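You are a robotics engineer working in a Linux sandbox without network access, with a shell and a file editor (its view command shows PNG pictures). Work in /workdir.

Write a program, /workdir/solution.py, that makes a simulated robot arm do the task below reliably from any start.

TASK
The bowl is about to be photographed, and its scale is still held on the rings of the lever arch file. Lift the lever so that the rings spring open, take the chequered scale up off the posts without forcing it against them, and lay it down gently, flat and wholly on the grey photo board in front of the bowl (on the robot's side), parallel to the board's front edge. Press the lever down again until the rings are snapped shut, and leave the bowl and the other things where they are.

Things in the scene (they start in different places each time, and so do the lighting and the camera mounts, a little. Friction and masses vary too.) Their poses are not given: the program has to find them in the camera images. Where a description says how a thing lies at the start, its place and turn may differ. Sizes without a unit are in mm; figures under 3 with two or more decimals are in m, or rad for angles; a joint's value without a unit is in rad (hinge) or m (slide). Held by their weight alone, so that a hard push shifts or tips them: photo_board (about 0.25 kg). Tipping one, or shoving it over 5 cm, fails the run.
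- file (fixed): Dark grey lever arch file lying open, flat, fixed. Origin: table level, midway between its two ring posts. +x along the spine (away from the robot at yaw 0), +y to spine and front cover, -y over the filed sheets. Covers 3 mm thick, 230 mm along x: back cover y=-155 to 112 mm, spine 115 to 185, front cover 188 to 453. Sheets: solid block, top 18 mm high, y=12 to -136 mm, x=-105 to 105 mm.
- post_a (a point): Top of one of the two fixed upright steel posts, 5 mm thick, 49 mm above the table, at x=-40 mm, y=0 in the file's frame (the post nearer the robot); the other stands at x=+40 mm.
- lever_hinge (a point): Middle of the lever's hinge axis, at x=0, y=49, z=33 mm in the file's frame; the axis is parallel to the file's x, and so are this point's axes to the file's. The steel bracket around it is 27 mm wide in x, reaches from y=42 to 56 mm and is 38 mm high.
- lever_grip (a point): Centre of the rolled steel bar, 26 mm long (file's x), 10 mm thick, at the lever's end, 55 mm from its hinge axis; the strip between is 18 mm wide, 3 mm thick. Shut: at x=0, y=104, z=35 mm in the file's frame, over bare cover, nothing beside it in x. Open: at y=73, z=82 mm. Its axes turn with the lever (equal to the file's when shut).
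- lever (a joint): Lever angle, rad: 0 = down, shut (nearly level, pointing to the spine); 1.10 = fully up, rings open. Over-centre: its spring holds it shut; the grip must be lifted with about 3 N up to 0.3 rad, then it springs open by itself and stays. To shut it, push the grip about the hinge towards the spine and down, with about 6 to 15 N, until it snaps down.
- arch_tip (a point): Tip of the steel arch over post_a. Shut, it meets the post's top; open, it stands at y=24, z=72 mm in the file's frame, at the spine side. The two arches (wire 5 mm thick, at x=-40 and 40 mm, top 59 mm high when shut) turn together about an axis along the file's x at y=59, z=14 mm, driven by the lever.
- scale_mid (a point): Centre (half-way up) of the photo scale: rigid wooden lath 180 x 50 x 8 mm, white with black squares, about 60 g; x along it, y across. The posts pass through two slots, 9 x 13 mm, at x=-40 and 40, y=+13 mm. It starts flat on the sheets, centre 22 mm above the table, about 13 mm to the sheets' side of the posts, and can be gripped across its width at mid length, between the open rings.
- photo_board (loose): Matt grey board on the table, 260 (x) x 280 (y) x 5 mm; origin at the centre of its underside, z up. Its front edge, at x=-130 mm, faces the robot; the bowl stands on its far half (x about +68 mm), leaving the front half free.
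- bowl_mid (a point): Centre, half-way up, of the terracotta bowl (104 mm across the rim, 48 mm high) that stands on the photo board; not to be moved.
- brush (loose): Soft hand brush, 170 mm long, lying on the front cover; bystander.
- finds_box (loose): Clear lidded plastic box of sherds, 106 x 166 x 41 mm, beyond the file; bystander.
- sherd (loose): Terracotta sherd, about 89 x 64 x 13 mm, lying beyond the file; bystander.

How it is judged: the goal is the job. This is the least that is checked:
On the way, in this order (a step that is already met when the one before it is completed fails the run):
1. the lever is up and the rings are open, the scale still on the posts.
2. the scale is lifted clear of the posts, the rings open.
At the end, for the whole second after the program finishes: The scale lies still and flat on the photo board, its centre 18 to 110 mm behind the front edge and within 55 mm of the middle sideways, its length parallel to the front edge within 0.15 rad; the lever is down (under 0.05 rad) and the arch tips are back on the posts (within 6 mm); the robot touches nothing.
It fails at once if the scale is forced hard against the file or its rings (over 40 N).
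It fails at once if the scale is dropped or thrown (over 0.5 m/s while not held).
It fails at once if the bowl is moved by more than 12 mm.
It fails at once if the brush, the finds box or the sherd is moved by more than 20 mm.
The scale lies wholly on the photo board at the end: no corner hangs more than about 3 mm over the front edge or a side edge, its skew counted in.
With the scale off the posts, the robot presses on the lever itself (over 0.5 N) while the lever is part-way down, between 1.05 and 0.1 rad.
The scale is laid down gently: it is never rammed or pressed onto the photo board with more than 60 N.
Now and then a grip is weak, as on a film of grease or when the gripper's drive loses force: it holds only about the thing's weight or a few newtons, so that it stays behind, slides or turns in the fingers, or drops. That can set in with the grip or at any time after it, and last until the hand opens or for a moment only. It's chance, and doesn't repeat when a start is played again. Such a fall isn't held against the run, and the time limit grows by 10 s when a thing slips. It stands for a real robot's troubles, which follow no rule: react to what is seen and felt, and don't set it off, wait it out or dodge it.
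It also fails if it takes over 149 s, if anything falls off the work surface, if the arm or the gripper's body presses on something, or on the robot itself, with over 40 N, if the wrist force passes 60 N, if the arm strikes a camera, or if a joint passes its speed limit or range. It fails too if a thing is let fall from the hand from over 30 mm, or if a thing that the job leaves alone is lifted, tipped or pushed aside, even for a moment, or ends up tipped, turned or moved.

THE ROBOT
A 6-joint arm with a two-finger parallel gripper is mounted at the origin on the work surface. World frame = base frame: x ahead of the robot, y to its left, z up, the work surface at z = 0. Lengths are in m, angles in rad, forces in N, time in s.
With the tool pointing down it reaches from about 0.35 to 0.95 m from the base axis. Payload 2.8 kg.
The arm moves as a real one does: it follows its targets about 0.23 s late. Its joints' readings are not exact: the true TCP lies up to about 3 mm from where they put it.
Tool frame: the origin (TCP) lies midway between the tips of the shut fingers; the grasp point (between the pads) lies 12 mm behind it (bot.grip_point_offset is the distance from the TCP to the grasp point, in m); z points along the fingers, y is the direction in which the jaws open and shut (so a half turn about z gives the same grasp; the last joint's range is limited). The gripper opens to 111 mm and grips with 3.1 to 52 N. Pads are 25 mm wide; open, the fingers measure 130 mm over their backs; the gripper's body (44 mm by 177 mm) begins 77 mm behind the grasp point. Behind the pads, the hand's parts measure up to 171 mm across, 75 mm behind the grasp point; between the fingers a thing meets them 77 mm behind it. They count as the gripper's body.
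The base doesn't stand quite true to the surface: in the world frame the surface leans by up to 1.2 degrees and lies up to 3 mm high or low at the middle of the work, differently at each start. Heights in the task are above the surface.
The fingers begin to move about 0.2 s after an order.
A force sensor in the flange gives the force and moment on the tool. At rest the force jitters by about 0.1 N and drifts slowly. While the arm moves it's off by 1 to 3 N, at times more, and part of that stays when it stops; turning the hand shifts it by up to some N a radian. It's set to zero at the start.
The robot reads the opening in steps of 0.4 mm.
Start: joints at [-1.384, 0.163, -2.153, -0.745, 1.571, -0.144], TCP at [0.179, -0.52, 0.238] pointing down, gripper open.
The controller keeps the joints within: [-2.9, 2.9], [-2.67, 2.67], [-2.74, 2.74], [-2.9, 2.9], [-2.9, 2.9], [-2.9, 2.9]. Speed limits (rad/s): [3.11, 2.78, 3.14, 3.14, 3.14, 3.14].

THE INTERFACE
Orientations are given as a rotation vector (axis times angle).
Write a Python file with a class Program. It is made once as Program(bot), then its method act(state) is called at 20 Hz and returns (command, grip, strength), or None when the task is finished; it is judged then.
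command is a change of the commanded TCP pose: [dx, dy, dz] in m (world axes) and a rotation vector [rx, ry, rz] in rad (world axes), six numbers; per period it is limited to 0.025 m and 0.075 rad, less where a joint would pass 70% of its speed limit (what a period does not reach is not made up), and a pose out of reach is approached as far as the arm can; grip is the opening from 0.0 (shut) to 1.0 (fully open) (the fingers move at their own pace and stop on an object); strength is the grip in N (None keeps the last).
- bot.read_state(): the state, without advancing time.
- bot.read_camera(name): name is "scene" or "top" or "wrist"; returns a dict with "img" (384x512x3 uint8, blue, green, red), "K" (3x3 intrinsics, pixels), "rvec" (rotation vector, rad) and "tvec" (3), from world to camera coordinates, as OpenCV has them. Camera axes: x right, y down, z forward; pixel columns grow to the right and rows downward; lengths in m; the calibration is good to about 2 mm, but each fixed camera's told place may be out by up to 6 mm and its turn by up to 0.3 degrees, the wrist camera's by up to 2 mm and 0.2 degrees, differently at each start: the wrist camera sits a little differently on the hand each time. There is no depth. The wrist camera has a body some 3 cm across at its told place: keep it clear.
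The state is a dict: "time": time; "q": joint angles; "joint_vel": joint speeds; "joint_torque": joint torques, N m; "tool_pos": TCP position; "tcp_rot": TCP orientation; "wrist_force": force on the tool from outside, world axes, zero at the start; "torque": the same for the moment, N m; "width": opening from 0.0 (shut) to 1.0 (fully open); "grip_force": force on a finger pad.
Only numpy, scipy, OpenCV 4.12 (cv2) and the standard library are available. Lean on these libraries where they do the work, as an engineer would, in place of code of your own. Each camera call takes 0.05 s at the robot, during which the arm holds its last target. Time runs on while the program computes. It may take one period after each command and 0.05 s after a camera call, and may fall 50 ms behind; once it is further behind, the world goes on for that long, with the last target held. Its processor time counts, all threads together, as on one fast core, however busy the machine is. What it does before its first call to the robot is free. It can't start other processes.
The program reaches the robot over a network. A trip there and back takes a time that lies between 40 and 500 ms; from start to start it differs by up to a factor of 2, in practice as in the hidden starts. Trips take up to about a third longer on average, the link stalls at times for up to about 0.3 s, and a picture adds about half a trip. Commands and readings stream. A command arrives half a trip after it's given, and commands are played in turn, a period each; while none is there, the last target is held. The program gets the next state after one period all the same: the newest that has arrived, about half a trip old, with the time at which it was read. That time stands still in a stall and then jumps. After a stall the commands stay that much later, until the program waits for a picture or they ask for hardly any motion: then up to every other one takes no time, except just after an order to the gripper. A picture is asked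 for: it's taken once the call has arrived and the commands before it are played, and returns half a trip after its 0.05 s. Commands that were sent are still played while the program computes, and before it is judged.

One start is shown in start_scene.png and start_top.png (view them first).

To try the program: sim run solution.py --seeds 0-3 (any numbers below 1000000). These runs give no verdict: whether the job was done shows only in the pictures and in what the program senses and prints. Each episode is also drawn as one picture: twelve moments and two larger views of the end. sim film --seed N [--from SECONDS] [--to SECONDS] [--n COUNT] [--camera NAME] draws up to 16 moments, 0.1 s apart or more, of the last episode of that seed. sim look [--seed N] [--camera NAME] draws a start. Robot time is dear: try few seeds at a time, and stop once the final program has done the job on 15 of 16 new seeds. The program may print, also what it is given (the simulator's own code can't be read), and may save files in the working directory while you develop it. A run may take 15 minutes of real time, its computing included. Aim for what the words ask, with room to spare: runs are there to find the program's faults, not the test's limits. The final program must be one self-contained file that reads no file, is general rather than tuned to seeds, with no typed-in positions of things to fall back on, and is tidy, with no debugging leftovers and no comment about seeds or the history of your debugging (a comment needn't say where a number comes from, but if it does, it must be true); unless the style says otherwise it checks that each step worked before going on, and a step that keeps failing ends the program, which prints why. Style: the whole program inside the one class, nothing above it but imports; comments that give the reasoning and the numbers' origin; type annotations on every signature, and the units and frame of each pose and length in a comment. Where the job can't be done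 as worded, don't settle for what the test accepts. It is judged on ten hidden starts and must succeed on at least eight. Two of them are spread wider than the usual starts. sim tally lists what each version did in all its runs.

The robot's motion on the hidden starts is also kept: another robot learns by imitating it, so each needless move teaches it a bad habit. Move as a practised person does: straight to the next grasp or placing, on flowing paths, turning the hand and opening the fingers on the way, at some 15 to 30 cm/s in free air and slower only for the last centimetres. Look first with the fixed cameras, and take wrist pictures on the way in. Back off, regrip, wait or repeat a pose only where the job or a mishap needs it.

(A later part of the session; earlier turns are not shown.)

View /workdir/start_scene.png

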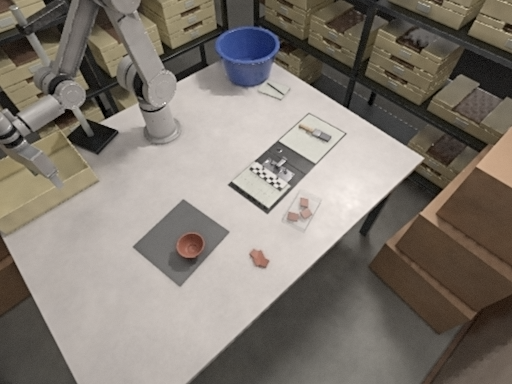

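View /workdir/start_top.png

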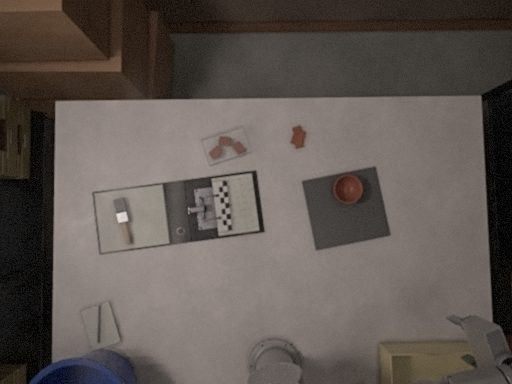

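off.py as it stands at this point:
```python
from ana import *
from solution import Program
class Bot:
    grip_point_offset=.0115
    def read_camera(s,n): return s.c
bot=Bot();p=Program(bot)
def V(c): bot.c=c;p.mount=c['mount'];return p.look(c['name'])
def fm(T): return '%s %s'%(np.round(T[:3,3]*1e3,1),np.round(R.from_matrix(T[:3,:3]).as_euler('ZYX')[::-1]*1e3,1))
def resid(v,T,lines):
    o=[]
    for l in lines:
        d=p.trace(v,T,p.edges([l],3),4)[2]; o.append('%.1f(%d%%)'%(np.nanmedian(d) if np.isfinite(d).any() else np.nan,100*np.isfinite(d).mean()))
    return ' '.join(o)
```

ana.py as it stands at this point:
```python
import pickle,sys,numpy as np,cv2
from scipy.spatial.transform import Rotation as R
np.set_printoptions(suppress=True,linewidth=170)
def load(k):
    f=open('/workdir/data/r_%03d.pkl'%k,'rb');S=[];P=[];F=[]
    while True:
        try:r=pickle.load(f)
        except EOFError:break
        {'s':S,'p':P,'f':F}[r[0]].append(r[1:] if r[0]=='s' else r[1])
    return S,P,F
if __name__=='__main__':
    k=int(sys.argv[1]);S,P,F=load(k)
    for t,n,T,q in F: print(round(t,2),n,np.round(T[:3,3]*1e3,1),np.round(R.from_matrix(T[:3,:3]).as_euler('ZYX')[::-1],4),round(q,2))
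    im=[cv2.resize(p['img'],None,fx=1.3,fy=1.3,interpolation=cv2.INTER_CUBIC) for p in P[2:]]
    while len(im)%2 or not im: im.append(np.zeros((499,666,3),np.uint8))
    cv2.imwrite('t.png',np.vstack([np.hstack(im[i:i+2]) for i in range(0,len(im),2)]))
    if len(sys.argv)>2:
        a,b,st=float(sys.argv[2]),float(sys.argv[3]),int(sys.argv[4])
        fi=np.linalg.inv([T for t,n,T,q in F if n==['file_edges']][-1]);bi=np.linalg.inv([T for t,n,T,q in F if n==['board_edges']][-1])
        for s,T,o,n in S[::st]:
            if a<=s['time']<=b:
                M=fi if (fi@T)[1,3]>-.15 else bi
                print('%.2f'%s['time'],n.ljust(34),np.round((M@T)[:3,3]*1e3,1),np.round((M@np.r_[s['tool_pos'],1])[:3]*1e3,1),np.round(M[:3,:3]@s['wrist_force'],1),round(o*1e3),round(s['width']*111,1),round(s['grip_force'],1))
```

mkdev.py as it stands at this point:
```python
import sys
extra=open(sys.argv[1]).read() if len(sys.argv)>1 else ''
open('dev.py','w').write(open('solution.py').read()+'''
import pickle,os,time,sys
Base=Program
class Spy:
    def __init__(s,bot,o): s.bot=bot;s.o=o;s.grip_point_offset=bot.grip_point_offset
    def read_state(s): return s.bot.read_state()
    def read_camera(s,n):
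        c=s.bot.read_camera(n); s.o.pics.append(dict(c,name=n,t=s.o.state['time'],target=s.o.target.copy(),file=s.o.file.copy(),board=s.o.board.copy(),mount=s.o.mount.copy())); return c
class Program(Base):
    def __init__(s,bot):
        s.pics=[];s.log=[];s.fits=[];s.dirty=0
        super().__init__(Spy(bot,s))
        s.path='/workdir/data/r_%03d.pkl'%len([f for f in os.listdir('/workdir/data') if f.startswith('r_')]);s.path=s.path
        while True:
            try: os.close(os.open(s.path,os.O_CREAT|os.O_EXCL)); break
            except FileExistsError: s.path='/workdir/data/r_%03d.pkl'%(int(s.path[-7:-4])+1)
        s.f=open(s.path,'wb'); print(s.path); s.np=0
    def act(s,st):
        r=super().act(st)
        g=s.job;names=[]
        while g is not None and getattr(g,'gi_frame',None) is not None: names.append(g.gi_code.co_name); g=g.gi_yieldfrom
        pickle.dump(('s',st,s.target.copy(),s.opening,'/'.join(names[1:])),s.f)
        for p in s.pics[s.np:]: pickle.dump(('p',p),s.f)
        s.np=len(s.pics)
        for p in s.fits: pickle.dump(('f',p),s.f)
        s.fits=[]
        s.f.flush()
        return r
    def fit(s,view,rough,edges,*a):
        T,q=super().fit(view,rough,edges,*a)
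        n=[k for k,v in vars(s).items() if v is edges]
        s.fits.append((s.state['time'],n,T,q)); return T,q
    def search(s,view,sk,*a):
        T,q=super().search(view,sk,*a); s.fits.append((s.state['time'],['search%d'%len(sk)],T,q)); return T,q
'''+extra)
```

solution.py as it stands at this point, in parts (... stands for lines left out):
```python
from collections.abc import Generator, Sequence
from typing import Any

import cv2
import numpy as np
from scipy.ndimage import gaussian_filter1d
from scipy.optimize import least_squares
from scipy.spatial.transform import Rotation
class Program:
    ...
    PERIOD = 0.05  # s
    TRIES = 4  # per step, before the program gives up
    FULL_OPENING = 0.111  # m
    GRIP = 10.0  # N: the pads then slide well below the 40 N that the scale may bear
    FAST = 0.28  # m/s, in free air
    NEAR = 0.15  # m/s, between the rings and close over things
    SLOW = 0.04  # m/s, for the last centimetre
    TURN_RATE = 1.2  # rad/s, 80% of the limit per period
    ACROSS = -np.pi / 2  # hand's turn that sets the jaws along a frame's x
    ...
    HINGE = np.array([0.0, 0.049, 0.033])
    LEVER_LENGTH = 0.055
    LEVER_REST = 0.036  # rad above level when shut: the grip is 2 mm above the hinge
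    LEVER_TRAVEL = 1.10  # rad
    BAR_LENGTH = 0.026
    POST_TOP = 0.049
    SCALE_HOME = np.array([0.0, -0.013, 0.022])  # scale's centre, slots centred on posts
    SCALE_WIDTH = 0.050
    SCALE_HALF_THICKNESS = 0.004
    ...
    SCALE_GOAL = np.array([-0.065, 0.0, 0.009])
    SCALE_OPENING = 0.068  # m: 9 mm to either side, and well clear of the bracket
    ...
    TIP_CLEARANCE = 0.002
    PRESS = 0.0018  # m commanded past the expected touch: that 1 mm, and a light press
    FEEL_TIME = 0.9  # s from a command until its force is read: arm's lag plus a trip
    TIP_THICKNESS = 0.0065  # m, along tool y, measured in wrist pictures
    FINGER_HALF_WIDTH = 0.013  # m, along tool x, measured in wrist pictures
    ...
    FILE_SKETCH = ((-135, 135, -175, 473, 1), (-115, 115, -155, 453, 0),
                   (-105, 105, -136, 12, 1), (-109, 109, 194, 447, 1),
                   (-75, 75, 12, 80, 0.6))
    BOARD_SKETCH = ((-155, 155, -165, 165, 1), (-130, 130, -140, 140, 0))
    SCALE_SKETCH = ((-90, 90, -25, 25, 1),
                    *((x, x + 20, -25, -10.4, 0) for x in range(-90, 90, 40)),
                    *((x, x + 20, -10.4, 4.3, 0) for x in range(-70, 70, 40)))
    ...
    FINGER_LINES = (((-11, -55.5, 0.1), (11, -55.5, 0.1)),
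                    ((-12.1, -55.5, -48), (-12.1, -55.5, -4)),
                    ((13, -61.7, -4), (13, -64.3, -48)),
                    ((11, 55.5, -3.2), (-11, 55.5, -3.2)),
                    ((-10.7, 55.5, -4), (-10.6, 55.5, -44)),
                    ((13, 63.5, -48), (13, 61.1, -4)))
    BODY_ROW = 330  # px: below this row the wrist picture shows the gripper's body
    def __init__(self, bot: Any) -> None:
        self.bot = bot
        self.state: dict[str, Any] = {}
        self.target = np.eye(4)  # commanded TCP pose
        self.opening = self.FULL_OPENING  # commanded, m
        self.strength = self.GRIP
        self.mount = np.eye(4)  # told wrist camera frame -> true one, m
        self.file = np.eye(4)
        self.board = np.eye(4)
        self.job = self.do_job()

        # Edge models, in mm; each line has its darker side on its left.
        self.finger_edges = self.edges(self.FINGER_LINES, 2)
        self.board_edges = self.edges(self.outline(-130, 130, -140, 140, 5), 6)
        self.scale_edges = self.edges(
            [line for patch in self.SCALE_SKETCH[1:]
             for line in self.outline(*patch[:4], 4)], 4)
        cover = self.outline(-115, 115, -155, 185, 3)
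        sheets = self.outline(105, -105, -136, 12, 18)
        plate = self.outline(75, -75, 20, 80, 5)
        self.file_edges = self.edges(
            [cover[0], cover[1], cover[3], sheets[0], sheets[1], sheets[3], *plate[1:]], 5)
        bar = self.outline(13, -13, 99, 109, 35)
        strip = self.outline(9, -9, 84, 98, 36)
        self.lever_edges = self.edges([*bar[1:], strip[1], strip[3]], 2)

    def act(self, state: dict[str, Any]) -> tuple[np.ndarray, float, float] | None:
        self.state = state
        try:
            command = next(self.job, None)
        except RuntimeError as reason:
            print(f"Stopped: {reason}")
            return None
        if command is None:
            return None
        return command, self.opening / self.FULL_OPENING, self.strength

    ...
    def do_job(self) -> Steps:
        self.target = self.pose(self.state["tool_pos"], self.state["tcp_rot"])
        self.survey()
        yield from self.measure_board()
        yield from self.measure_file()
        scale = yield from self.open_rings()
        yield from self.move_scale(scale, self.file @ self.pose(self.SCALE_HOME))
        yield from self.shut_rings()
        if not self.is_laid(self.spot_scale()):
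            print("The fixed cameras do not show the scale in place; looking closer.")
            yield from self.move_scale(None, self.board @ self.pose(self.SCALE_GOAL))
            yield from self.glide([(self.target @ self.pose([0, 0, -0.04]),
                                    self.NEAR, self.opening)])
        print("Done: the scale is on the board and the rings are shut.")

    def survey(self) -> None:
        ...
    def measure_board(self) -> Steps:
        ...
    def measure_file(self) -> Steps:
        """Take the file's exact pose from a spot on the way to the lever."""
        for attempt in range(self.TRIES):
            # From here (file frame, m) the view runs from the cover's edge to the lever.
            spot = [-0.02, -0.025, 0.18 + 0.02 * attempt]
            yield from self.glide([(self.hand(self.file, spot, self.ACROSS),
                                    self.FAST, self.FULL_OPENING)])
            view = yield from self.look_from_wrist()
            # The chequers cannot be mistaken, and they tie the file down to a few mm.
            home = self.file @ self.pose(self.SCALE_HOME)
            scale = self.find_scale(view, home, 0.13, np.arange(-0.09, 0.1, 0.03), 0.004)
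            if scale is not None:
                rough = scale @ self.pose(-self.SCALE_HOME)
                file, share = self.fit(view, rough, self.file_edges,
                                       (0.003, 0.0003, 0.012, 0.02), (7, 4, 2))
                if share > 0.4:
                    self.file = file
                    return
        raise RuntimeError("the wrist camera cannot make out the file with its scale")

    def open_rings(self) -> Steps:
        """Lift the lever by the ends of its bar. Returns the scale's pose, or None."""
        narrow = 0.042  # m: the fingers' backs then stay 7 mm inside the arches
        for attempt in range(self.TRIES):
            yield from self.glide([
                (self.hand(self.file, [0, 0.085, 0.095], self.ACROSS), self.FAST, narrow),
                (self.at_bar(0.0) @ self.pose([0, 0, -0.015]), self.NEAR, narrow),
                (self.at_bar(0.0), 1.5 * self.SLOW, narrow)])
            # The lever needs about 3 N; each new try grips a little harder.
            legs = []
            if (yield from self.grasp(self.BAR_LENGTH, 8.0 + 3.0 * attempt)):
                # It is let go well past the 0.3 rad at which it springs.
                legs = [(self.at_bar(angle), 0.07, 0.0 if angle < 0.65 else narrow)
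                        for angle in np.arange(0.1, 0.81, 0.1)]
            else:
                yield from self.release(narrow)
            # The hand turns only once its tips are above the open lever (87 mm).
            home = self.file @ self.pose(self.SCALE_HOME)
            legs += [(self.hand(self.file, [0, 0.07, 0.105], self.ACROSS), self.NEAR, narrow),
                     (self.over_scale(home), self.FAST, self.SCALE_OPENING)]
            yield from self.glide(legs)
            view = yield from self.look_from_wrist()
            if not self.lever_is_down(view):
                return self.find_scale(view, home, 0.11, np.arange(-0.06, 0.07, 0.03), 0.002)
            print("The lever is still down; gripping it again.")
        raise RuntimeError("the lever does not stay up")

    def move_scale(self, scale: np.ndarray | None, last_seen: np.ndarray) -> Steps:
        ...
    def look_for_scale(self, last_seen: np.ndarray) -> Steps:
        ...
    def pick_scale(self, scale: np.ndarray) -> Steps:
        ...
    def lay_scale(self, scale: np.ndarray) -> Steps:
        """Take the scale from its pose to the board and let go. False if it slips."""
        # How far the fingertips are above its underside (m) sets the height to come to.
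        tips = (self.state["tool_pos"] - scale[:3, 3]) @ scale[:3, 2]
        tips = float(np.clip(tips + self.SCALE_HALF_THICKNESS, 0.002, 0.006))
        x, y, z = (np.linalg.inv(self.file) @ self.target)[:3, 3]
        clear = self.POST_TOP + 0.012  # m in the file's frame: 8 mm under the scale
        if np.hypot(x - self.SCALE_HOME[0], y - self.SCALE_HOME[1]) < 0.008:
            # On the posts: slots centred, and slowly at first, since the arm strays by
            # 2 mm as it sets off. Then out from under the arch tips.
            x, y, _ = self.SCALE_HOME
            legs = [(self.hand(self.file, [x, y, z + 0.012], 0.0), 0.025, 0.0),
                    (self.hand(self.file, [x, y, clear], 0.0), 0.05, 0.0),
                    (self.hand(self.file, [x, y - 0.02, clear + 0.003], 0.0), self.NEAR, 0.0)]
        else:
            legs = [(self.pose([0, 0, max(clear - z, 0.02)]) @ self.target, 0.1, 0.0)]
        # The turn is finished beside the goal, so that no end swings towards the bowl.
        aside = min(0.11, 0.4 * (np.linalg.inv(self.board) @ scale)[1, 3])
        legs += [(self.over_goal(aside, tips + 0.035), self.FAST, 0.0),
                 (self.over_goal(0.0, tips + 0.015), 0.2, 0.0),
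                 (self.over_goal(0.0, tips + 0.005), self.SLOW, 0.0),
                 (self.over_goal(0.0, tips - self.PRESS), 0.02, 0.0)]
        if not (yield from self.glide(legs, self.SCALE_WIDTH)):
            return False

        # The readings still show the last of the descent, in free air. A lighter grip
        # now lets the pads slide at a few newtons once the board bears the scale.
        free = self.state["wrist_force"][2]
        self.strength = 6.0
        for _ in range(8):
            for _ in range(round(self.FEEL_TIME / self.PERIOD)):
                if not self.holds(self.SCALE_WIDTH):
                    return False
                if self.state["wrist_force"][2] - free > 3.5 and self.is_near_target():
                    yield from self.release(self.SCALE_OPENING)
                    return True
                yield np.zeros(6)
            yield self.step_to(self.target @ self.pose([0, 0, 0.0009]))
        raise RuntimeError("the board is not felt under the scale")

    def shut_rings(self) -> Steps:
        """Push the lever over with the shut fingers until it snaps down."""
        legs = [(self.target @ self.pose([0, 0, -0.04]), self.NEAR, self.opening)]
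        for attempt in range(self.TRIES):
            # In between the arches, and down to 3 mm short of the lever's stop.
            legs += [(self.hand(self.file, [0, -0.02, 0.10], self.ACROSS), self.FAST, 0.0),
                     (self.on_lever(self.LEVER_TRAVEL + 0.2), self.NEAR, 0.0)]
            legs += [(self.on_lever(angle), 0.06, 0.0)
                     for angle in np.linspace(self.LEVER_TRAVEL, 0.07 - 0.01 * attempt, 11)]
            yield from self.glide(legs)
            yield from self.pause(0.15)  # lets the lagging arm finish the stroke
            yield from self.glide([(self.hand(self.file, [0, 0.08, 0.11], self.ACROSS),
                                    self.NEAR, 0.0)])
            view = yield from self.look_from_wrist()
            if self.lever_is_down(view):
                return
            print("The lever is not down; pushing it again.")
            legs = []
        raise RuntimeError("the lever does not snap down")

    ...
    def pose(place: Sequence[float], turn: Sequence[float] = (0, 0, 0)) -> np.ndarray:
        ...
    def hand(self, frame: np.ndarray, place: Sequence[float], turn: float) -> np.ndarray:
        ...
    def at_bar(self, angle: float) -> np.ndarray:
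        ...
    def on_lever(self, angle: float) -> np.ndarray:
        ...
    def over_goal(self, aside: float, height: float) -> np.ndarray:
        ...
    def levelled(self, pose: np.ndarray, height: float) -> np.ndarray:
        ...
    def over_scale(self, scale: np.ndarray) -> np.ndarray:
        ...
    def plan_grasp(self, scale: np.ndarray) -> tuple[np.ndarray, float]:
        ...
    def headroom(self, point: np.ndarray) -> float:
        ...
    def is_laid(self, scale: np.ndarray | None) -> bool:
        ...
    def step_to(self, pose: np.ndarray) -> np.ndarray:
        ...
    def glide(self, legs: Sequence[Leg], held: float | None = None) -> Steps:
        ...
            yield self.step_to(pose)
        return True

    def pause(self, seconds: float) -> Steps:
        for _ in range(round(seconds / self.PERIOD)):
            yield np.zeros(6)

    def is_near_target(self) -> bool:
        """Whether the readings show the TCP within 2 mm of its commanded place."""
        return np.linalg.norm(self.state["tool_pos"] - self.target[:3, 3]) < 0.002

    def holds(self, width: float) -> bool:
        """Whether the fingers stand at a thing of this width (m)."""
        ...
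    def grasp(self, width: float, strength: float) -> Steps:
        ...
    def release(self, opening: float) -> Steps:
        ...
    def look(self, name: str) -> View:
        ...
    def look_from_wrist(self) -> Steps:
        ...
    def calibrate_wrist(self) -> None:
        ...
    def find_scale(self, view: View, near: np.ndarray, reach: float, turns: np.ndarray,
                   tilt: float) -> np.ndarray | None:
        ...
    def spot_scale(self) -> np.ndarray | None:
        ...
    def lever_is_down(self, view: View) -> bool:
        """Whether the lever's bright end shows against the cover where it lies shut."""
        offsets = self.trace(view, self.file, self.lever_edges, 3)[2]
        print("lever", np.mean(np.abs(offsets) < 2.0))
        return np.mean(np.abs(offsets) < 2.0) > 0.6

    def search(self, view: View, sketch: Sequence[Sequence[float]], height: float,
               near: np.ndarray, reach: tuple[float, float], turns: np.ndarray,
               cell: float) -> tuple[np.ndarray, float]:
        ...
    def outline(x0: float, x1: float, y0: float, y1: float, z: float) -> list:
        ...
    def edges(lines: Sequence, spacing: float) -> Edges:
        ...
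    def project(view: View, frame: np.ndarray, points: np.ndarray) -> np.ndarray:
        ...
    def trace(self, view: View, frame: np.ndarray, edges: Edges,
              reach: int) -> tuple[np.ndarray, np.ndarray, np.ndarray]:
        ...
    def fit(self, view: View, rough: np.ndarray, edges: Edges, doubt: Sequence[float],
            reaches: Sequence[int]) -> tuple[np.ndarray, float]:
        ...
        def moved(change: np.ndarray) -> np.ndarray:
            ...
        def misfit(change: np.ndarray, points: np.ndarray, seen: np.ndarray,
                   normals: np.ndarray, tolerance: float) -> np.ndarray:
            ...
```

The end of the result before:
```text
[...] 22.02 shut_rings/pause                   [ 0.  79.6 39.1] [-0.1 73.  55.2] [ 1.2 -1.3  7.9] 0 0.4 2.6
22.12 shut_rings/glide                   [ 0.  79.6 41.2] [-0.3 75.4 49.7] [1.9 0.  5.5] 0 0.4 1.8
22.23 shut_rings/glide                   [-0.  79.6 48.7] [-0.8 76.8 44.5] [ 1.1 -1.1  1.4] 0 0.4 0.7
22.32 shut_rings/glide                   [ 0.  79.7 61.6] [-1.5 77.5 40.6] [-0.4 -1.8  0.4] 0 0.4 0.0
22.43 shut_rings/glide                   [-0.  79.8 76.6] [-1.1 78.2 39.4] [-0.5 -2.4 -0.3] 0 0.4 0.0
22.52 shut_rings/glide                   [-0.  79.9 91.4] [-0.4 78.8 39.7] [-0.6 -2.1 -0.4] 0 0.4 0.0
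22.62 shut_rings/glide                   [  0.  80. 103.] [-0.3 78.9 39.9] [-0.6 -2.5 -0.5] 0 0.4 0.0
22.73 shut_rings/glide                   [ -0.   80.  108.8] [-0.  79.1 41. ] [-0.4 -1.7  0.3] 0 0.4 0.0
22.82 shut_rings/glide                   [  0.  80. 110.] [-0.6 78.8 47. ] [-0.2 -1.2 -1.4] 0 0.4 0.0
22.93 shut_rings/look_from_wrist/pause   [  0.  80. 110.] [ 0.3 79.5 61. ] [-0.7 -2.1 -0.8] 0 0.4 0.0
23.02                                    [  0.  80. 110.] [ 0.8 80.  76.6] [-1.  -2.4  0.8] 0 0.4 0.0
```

```bash
cd /workdir; cat > ed.py <<'E'
s=open('solution.py').read()
def rep(a,b):
    global s
    assert s.count(a)==1,(s.count(a),a); s=s.replace(a,b)
def between(a,b,new):
    global s
    i=s.index(a);j=s.index(b,i);s=s[:i]+new+s[j:]
def save(): open('solution.py','w').write(s)
E
python3 - <<'E'
from ed import *
rep(" > 3.5 and self.is_near_target():"," > 3.5:")
between("    def is_near_target","    def holds","")
rep('free = self.state["wrist_force"][2]','free = np.median(self.lifts)')
rep("        self.state = state\n","        self.state = state\n        self.lifts.append(state[\"wrist_force\"][2])\n")
rep("        self.target = np.eye(4)  #","        self.lifts: deque[float] = deque(maxlen=9)  # latest upward wrist forces, world z\n        self.target = np.eye(4)  #")
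rep("from collections.abc","from collections import deque\nfrom collections.abc")
rep("        yield from self.measure_file()\n","        yield from self.measure_file()\n        self.seat_board()\n")
rep("    def open_rings",'''    def seat_board(self) -> None:
        """Improve the board's tilt and height, knowing that it shares the file's surface.

        The file's sharp edges give the better tilt. Its plane, carried over to the
        board, is about as good a height as the board's own, so the two are averaged.
        """
        local = np.linalg.inv(self.file) @ self.board
        self.board = self.file @ self.pose(local[:3, 3] * [1, 1, 0.5],
                                           [0, 0, np.arctan2(local[1, 0], local[0, 0])])

    def open_rings''')
rep("< 2.0) > 0.6","< 2.0) > 0.35")
save()
E
cat > o2.py <<'E'
from off import *
import sys
bar=p.outline(13,-13,99,109,35);strip=p.outline(9,-9,84,98,36)
ims=[]
for k in range(int(sys.argv[1]),int(sys.argv[2])):
    S,P,F=load(k);Fi=[T for t,n,T,q in F if n==['file_edges']][0]
    for c in P[3:]:
        if c['name']!='wrist':continue
        v=V(c);o=p.trace(v,Fi,p.lever_edges,3)[2]
        print(k,round(c['t']),resid(v,Fi,[*bar[1:],strip[1],strip[3]]),round(np.mean(abs(o)<2),2))
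        u=p.project(v,Fi,np.array([[0,.09,.035]]))[0];im=cv2.getRectSubPix(c['img'],(90,90),tuple(map(float,u)));im=cv2.resize(im,None,fx=3,fy=3,interpolation=cv2.INTER_CUBIC)
        for w in p.project(v,Fi,p.lever_edges[0]): cv2.circle(im,tuple(np.round((w-u+45)*3).astype(int)),0,(0,0,255))
        ims.append(im)
while len(ims)%6: ims.append(ims[0]*0)
cv2.imwrite('t.png',np.vstack([np.hstack(ims[i:i+6]) for i in range(0,len(ims),6)]))
E
python3 o2.py 0 5
```

View /workdir/t.png

```text
0 5 -0.1(33%) nan(0%) 0.3(33%) -0.9(100%) 0.2(100%) 0.43
0 11 -3.2(33%) nan(0%) nan(0%) 1.0(50%) nan(0%) 0.05
0 25 -1.2(100%) 2.4(100%) 2.1(100%) -1.1(100%) 0.6(100%) 0.57
1 6 0.1(33%) nan(0%) 0.6(33%) -0.4(100%) 0.1(100%) 0.49
1 11 nan(0%) nan(0%) nan(0%) -2.5(25%) nan(0%) 0.0
1 25 1.1(100%) -1.4(37%) 1.3(100%) -0.6(100%) 0.5(100%) 0.73
2 6 -0.0(100%) 1.0(100%) 0.0(100%) -0.1(100%) -0.3(100%) 0.97
2 12 nan(0%) nan(0%) nan(0%) nan(0%) nan(0%) 0.03
3 6 nan(0%) nan(0%) nan(0%) -0.2(100%) 1.3(100%) 0.38
3 11 nan(0%) nan(0%) nan(0%) 3.1(25%) nan(0%) 0.05
3 23 -1.7(100%) 1.8(62%) 2.1(100%) -0.7(100%) 1.6(100%) 0.68
4 6 -0.3(66%) -0.8(100%) 0.6(100%) -0.5(100%) 0.5(100%) 0.95
4 11 nan(0%) nan(0%) 1.5(33%) -0.4(50%) nan(0%) 0.05
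```

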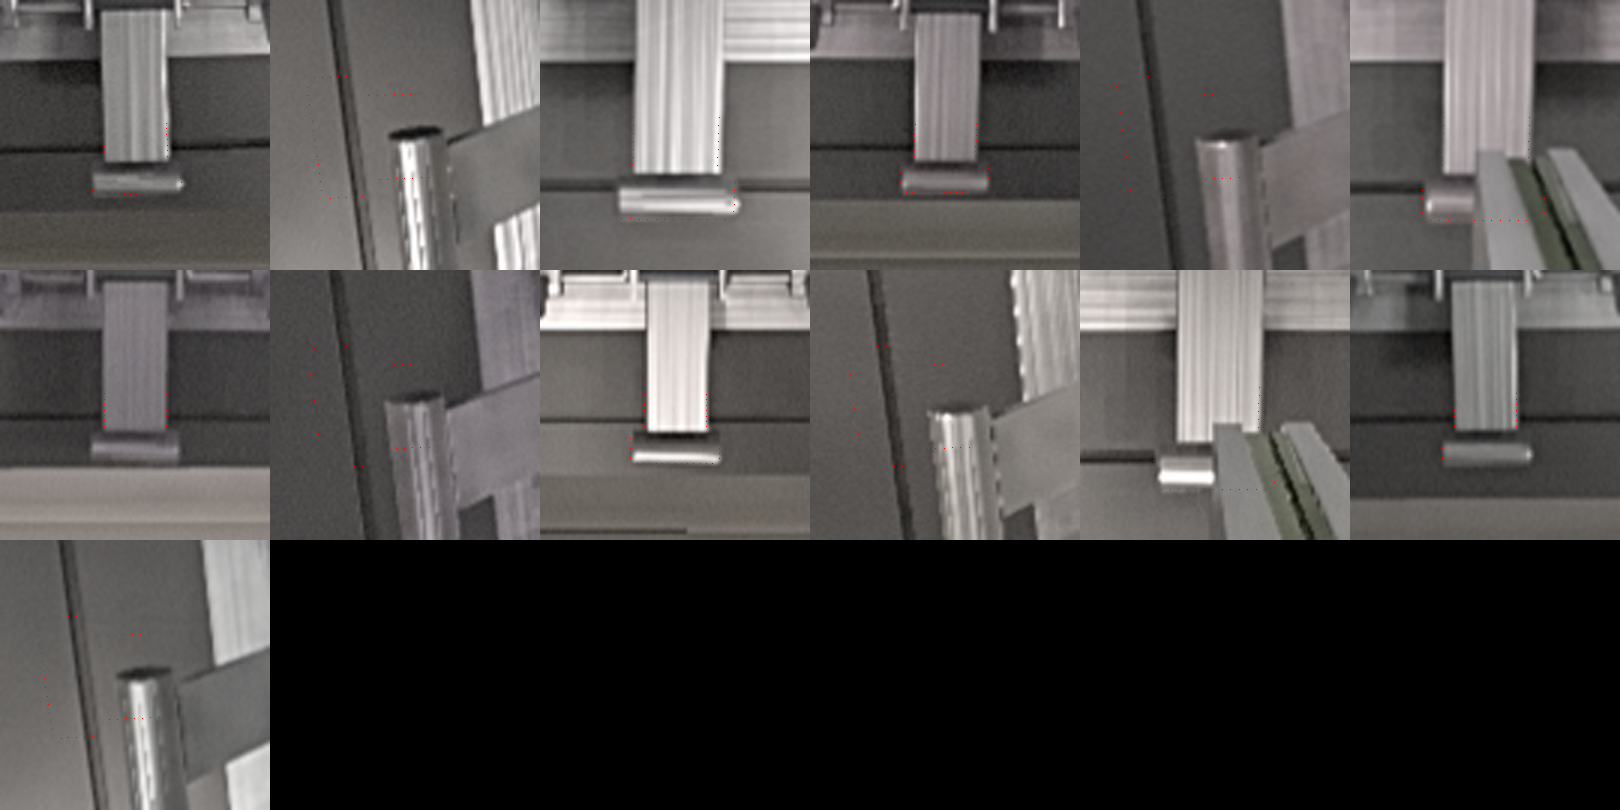

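```bash
cd /workdir; python3 - <<'E'
from ed import *
rep("self.edges([*bar[1:], strip[1], strip[3]], 2)","self.edges([bar[1], bar[3], strip[1], strip[3]], 1.5)")
rep("strip = self.outline(9, -9, 84, 98, 36)","strip = self.outline(9, -9, 85, 98, 36)")
rep("bar = self.outline(13, -13, 99, 109, 35)","bar = self.outline(13, -13, 101, 107, 35)")
between("        offsets = self.trace(view, self.file, self.lever_edges","    def search(",'''        offsets = self.trace(view, self.file, self.lever_edges, 4)[2]
        return np.mean(np.abs(offsets) < 3.5) > 0.55

''')
rep("""            yield from self.glide([(self.hand(self.file, [0, 0.08, 0.11], self.ACROSS),
                                    self.NEAR, 0.0)])
""","""            # Up and away, to where the wrist camera looks straight down on the lever.
            yield from self.glide([
                (self.target @ self.pose([0, 0, -0.04]), self.NEAR, 0.0),
                (self.hand(self.file, [0, 0.14, 0.12], self.ACROSS), self.FAST, 0.0)])
""")
save()
E
cat > inj.txt <<'E'
Logged=Program
class Program(Logged):
    done=None
    def lever_is_down(s,v):
        print('lever',round(np.mean(np.abs(s.trace(v,s.file,s.lever_edges,4)[2])<3.5),2)); return super().lever_is_down(v)
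    def act(s,st):
        r=super().act(st)
        if r is None: return r
        if s.done is None: s.done={}
        g=s.job;names=[]
        while g is not None and getattr(g,'gi_frame',None) is not None: names.append(g.gi_code.co_name); g=g.gi_yieldfrom
        x,y,z=(np.linalg.inv(s.file)@s.target)[:3,3]; by=(np.linalg.inv(s.board)@s.target)[1,3]
        for key,cond,w in INJ:
            if key not in s.done and eval(cond): s.done[key]=6; print('inject',key,st['time'])
            if s.done.get(key,0)>0: s.done[key]-=1; return r[0],w/.111,r[2]
        return r
LEV=('lever',"'open_rings' in names and s.opening==0 and 'glide' in names",.036)
STAY=('stay',"'lay_scale' in names and z>.03",.058)
POST=('post',"'lay_scale' in names and y<-.016",.058)
EDGE=('edge',"'lay_scale' in names and y<-.125",.058)
BOARD=('board',"'lay_scale' in names and by<.15",.058)
E
(cat inj.txt; echo "INJ=[LEV,STAY,EDGE]") > x.txt; python3 mkdev.py x.txt; sim run dev.py --seeds 4;  python3 ana.py 5
```

View /workdir/t.png

```text
seed 4: ran (39.91 s)
  peaks (forces smoothed over 0.04 s; joint_speed as a share of its limit): {'wrist_N': 50.36, 'joint_speed': 0.41}
  printed:
    /workdir/data/r_005.pkl
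    inject lever 9.1083
    lever 1.0
    The lever is still down; gripping it again.
    lever 0.08
    inject stay 21.8083
    The scale is not in the hand; looking for it.
    The scale is not in the hand; looking for it.
    The scale is not in the hand; looking for it.
    Stopped: the scale cannot be found
seed 4 drawn, picture: /workdir/pics/film_12_4.png
1 run
0.0 [] [ 0.1 -0.9  1.9] [-0.0004 -0.0006 -0.0018] 0.97
0.0 ['search5'] [655.5 126.1   0. ] [ 0.    0.   -0.18] 0.82
0.0 ['search2'] [ 498.6 -354.6    0. ] [ 0.    0.   -0.06] 0.91
2.96 ['search2'] [ 502.8 -359.3    0. ] [ 0.    0.   -0.06] 0.67
2.96 ['board_edges'] [ 498.9 -359.5    6.9] [-0.0089  0.0124 -0.0487] 0.84
5.98 ['search10'] [656.2 109.   22. ] [ 0.    0.   -0.18] 0.91
5.98 ['scale_edges'] [655.9 108.5  26.4] [ 0.0003  0.0018 -0.1901] 1.0
5.98 ['file_edges'] [657.8 121.3   4.4] [-0.0034  0.0074 -0.1817] 0.79
18.48 ['search10'] [656.6 107.1  26.4] [-0.0034  0.0074 -0.1817] 0.79
18.48 ['scale_edges'] [656.  108.1  27. ] [-0.0041  0.007  -0.1891] 1.0
23.41 ['search10'] [656.2 106.7  22.4] [-0.0034  0.0074 -0.1846] 0.79
23.41 ['scale_edges'] [656.8 107.7  27. ] [-0.0407  0.0047 -0.1846] 0.99
28.13 ['search10'] [632.9  90.3  22.6] [ 0.0034 -0.0074  2.9576] 0.79
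28.13 ['scale_edges'] [633.7  91.   28.1] [0.0312 0.0038 2.96  ] 0.91
32.11 ['search10'] [672.   80.8  22.4] [ 0.0033 -0.0075  2.9637] 0.83
32.11 ['scale_edges'] [672.5  81.4  26.6] [ 0.0361 -0.0162  2.9538] 0.9
33.48 ['search10'] [632.2  90.3  22.6] [ 0.0034 -0.0074  2.9538] 0.8
33.48 ['scale_edges'] [633.8  88.9  28.5] [0.0144 0.0067 2.9557] 0.9
34.85 ['search10'] [671.6  80.5  22.4] [ 0.0034 -0.0074  2.9557] 0.8
34.85 ['scale_edges'] [672.5  81.4  26.5] [ 0.0272 -0.0104  2.9529] 0.9
36.23 ['search10'] [632.2  90.3  22.6] [ 0.0034 -0.0074  2.9529] 0.8
36.23 ['scale_edges'] [633.8  88.9  28.4] [0.0184 0.0071 2.956 ] 0.89
37.6 ['search10'] [671.6  80.5  22.4] [ 0.0034 -0.0074  2.9559] 0.8
37.6 ['scale_edges'] [672.5  81.4  26.5] [ 0.0264 -0.012   2.9529] 0.91
```

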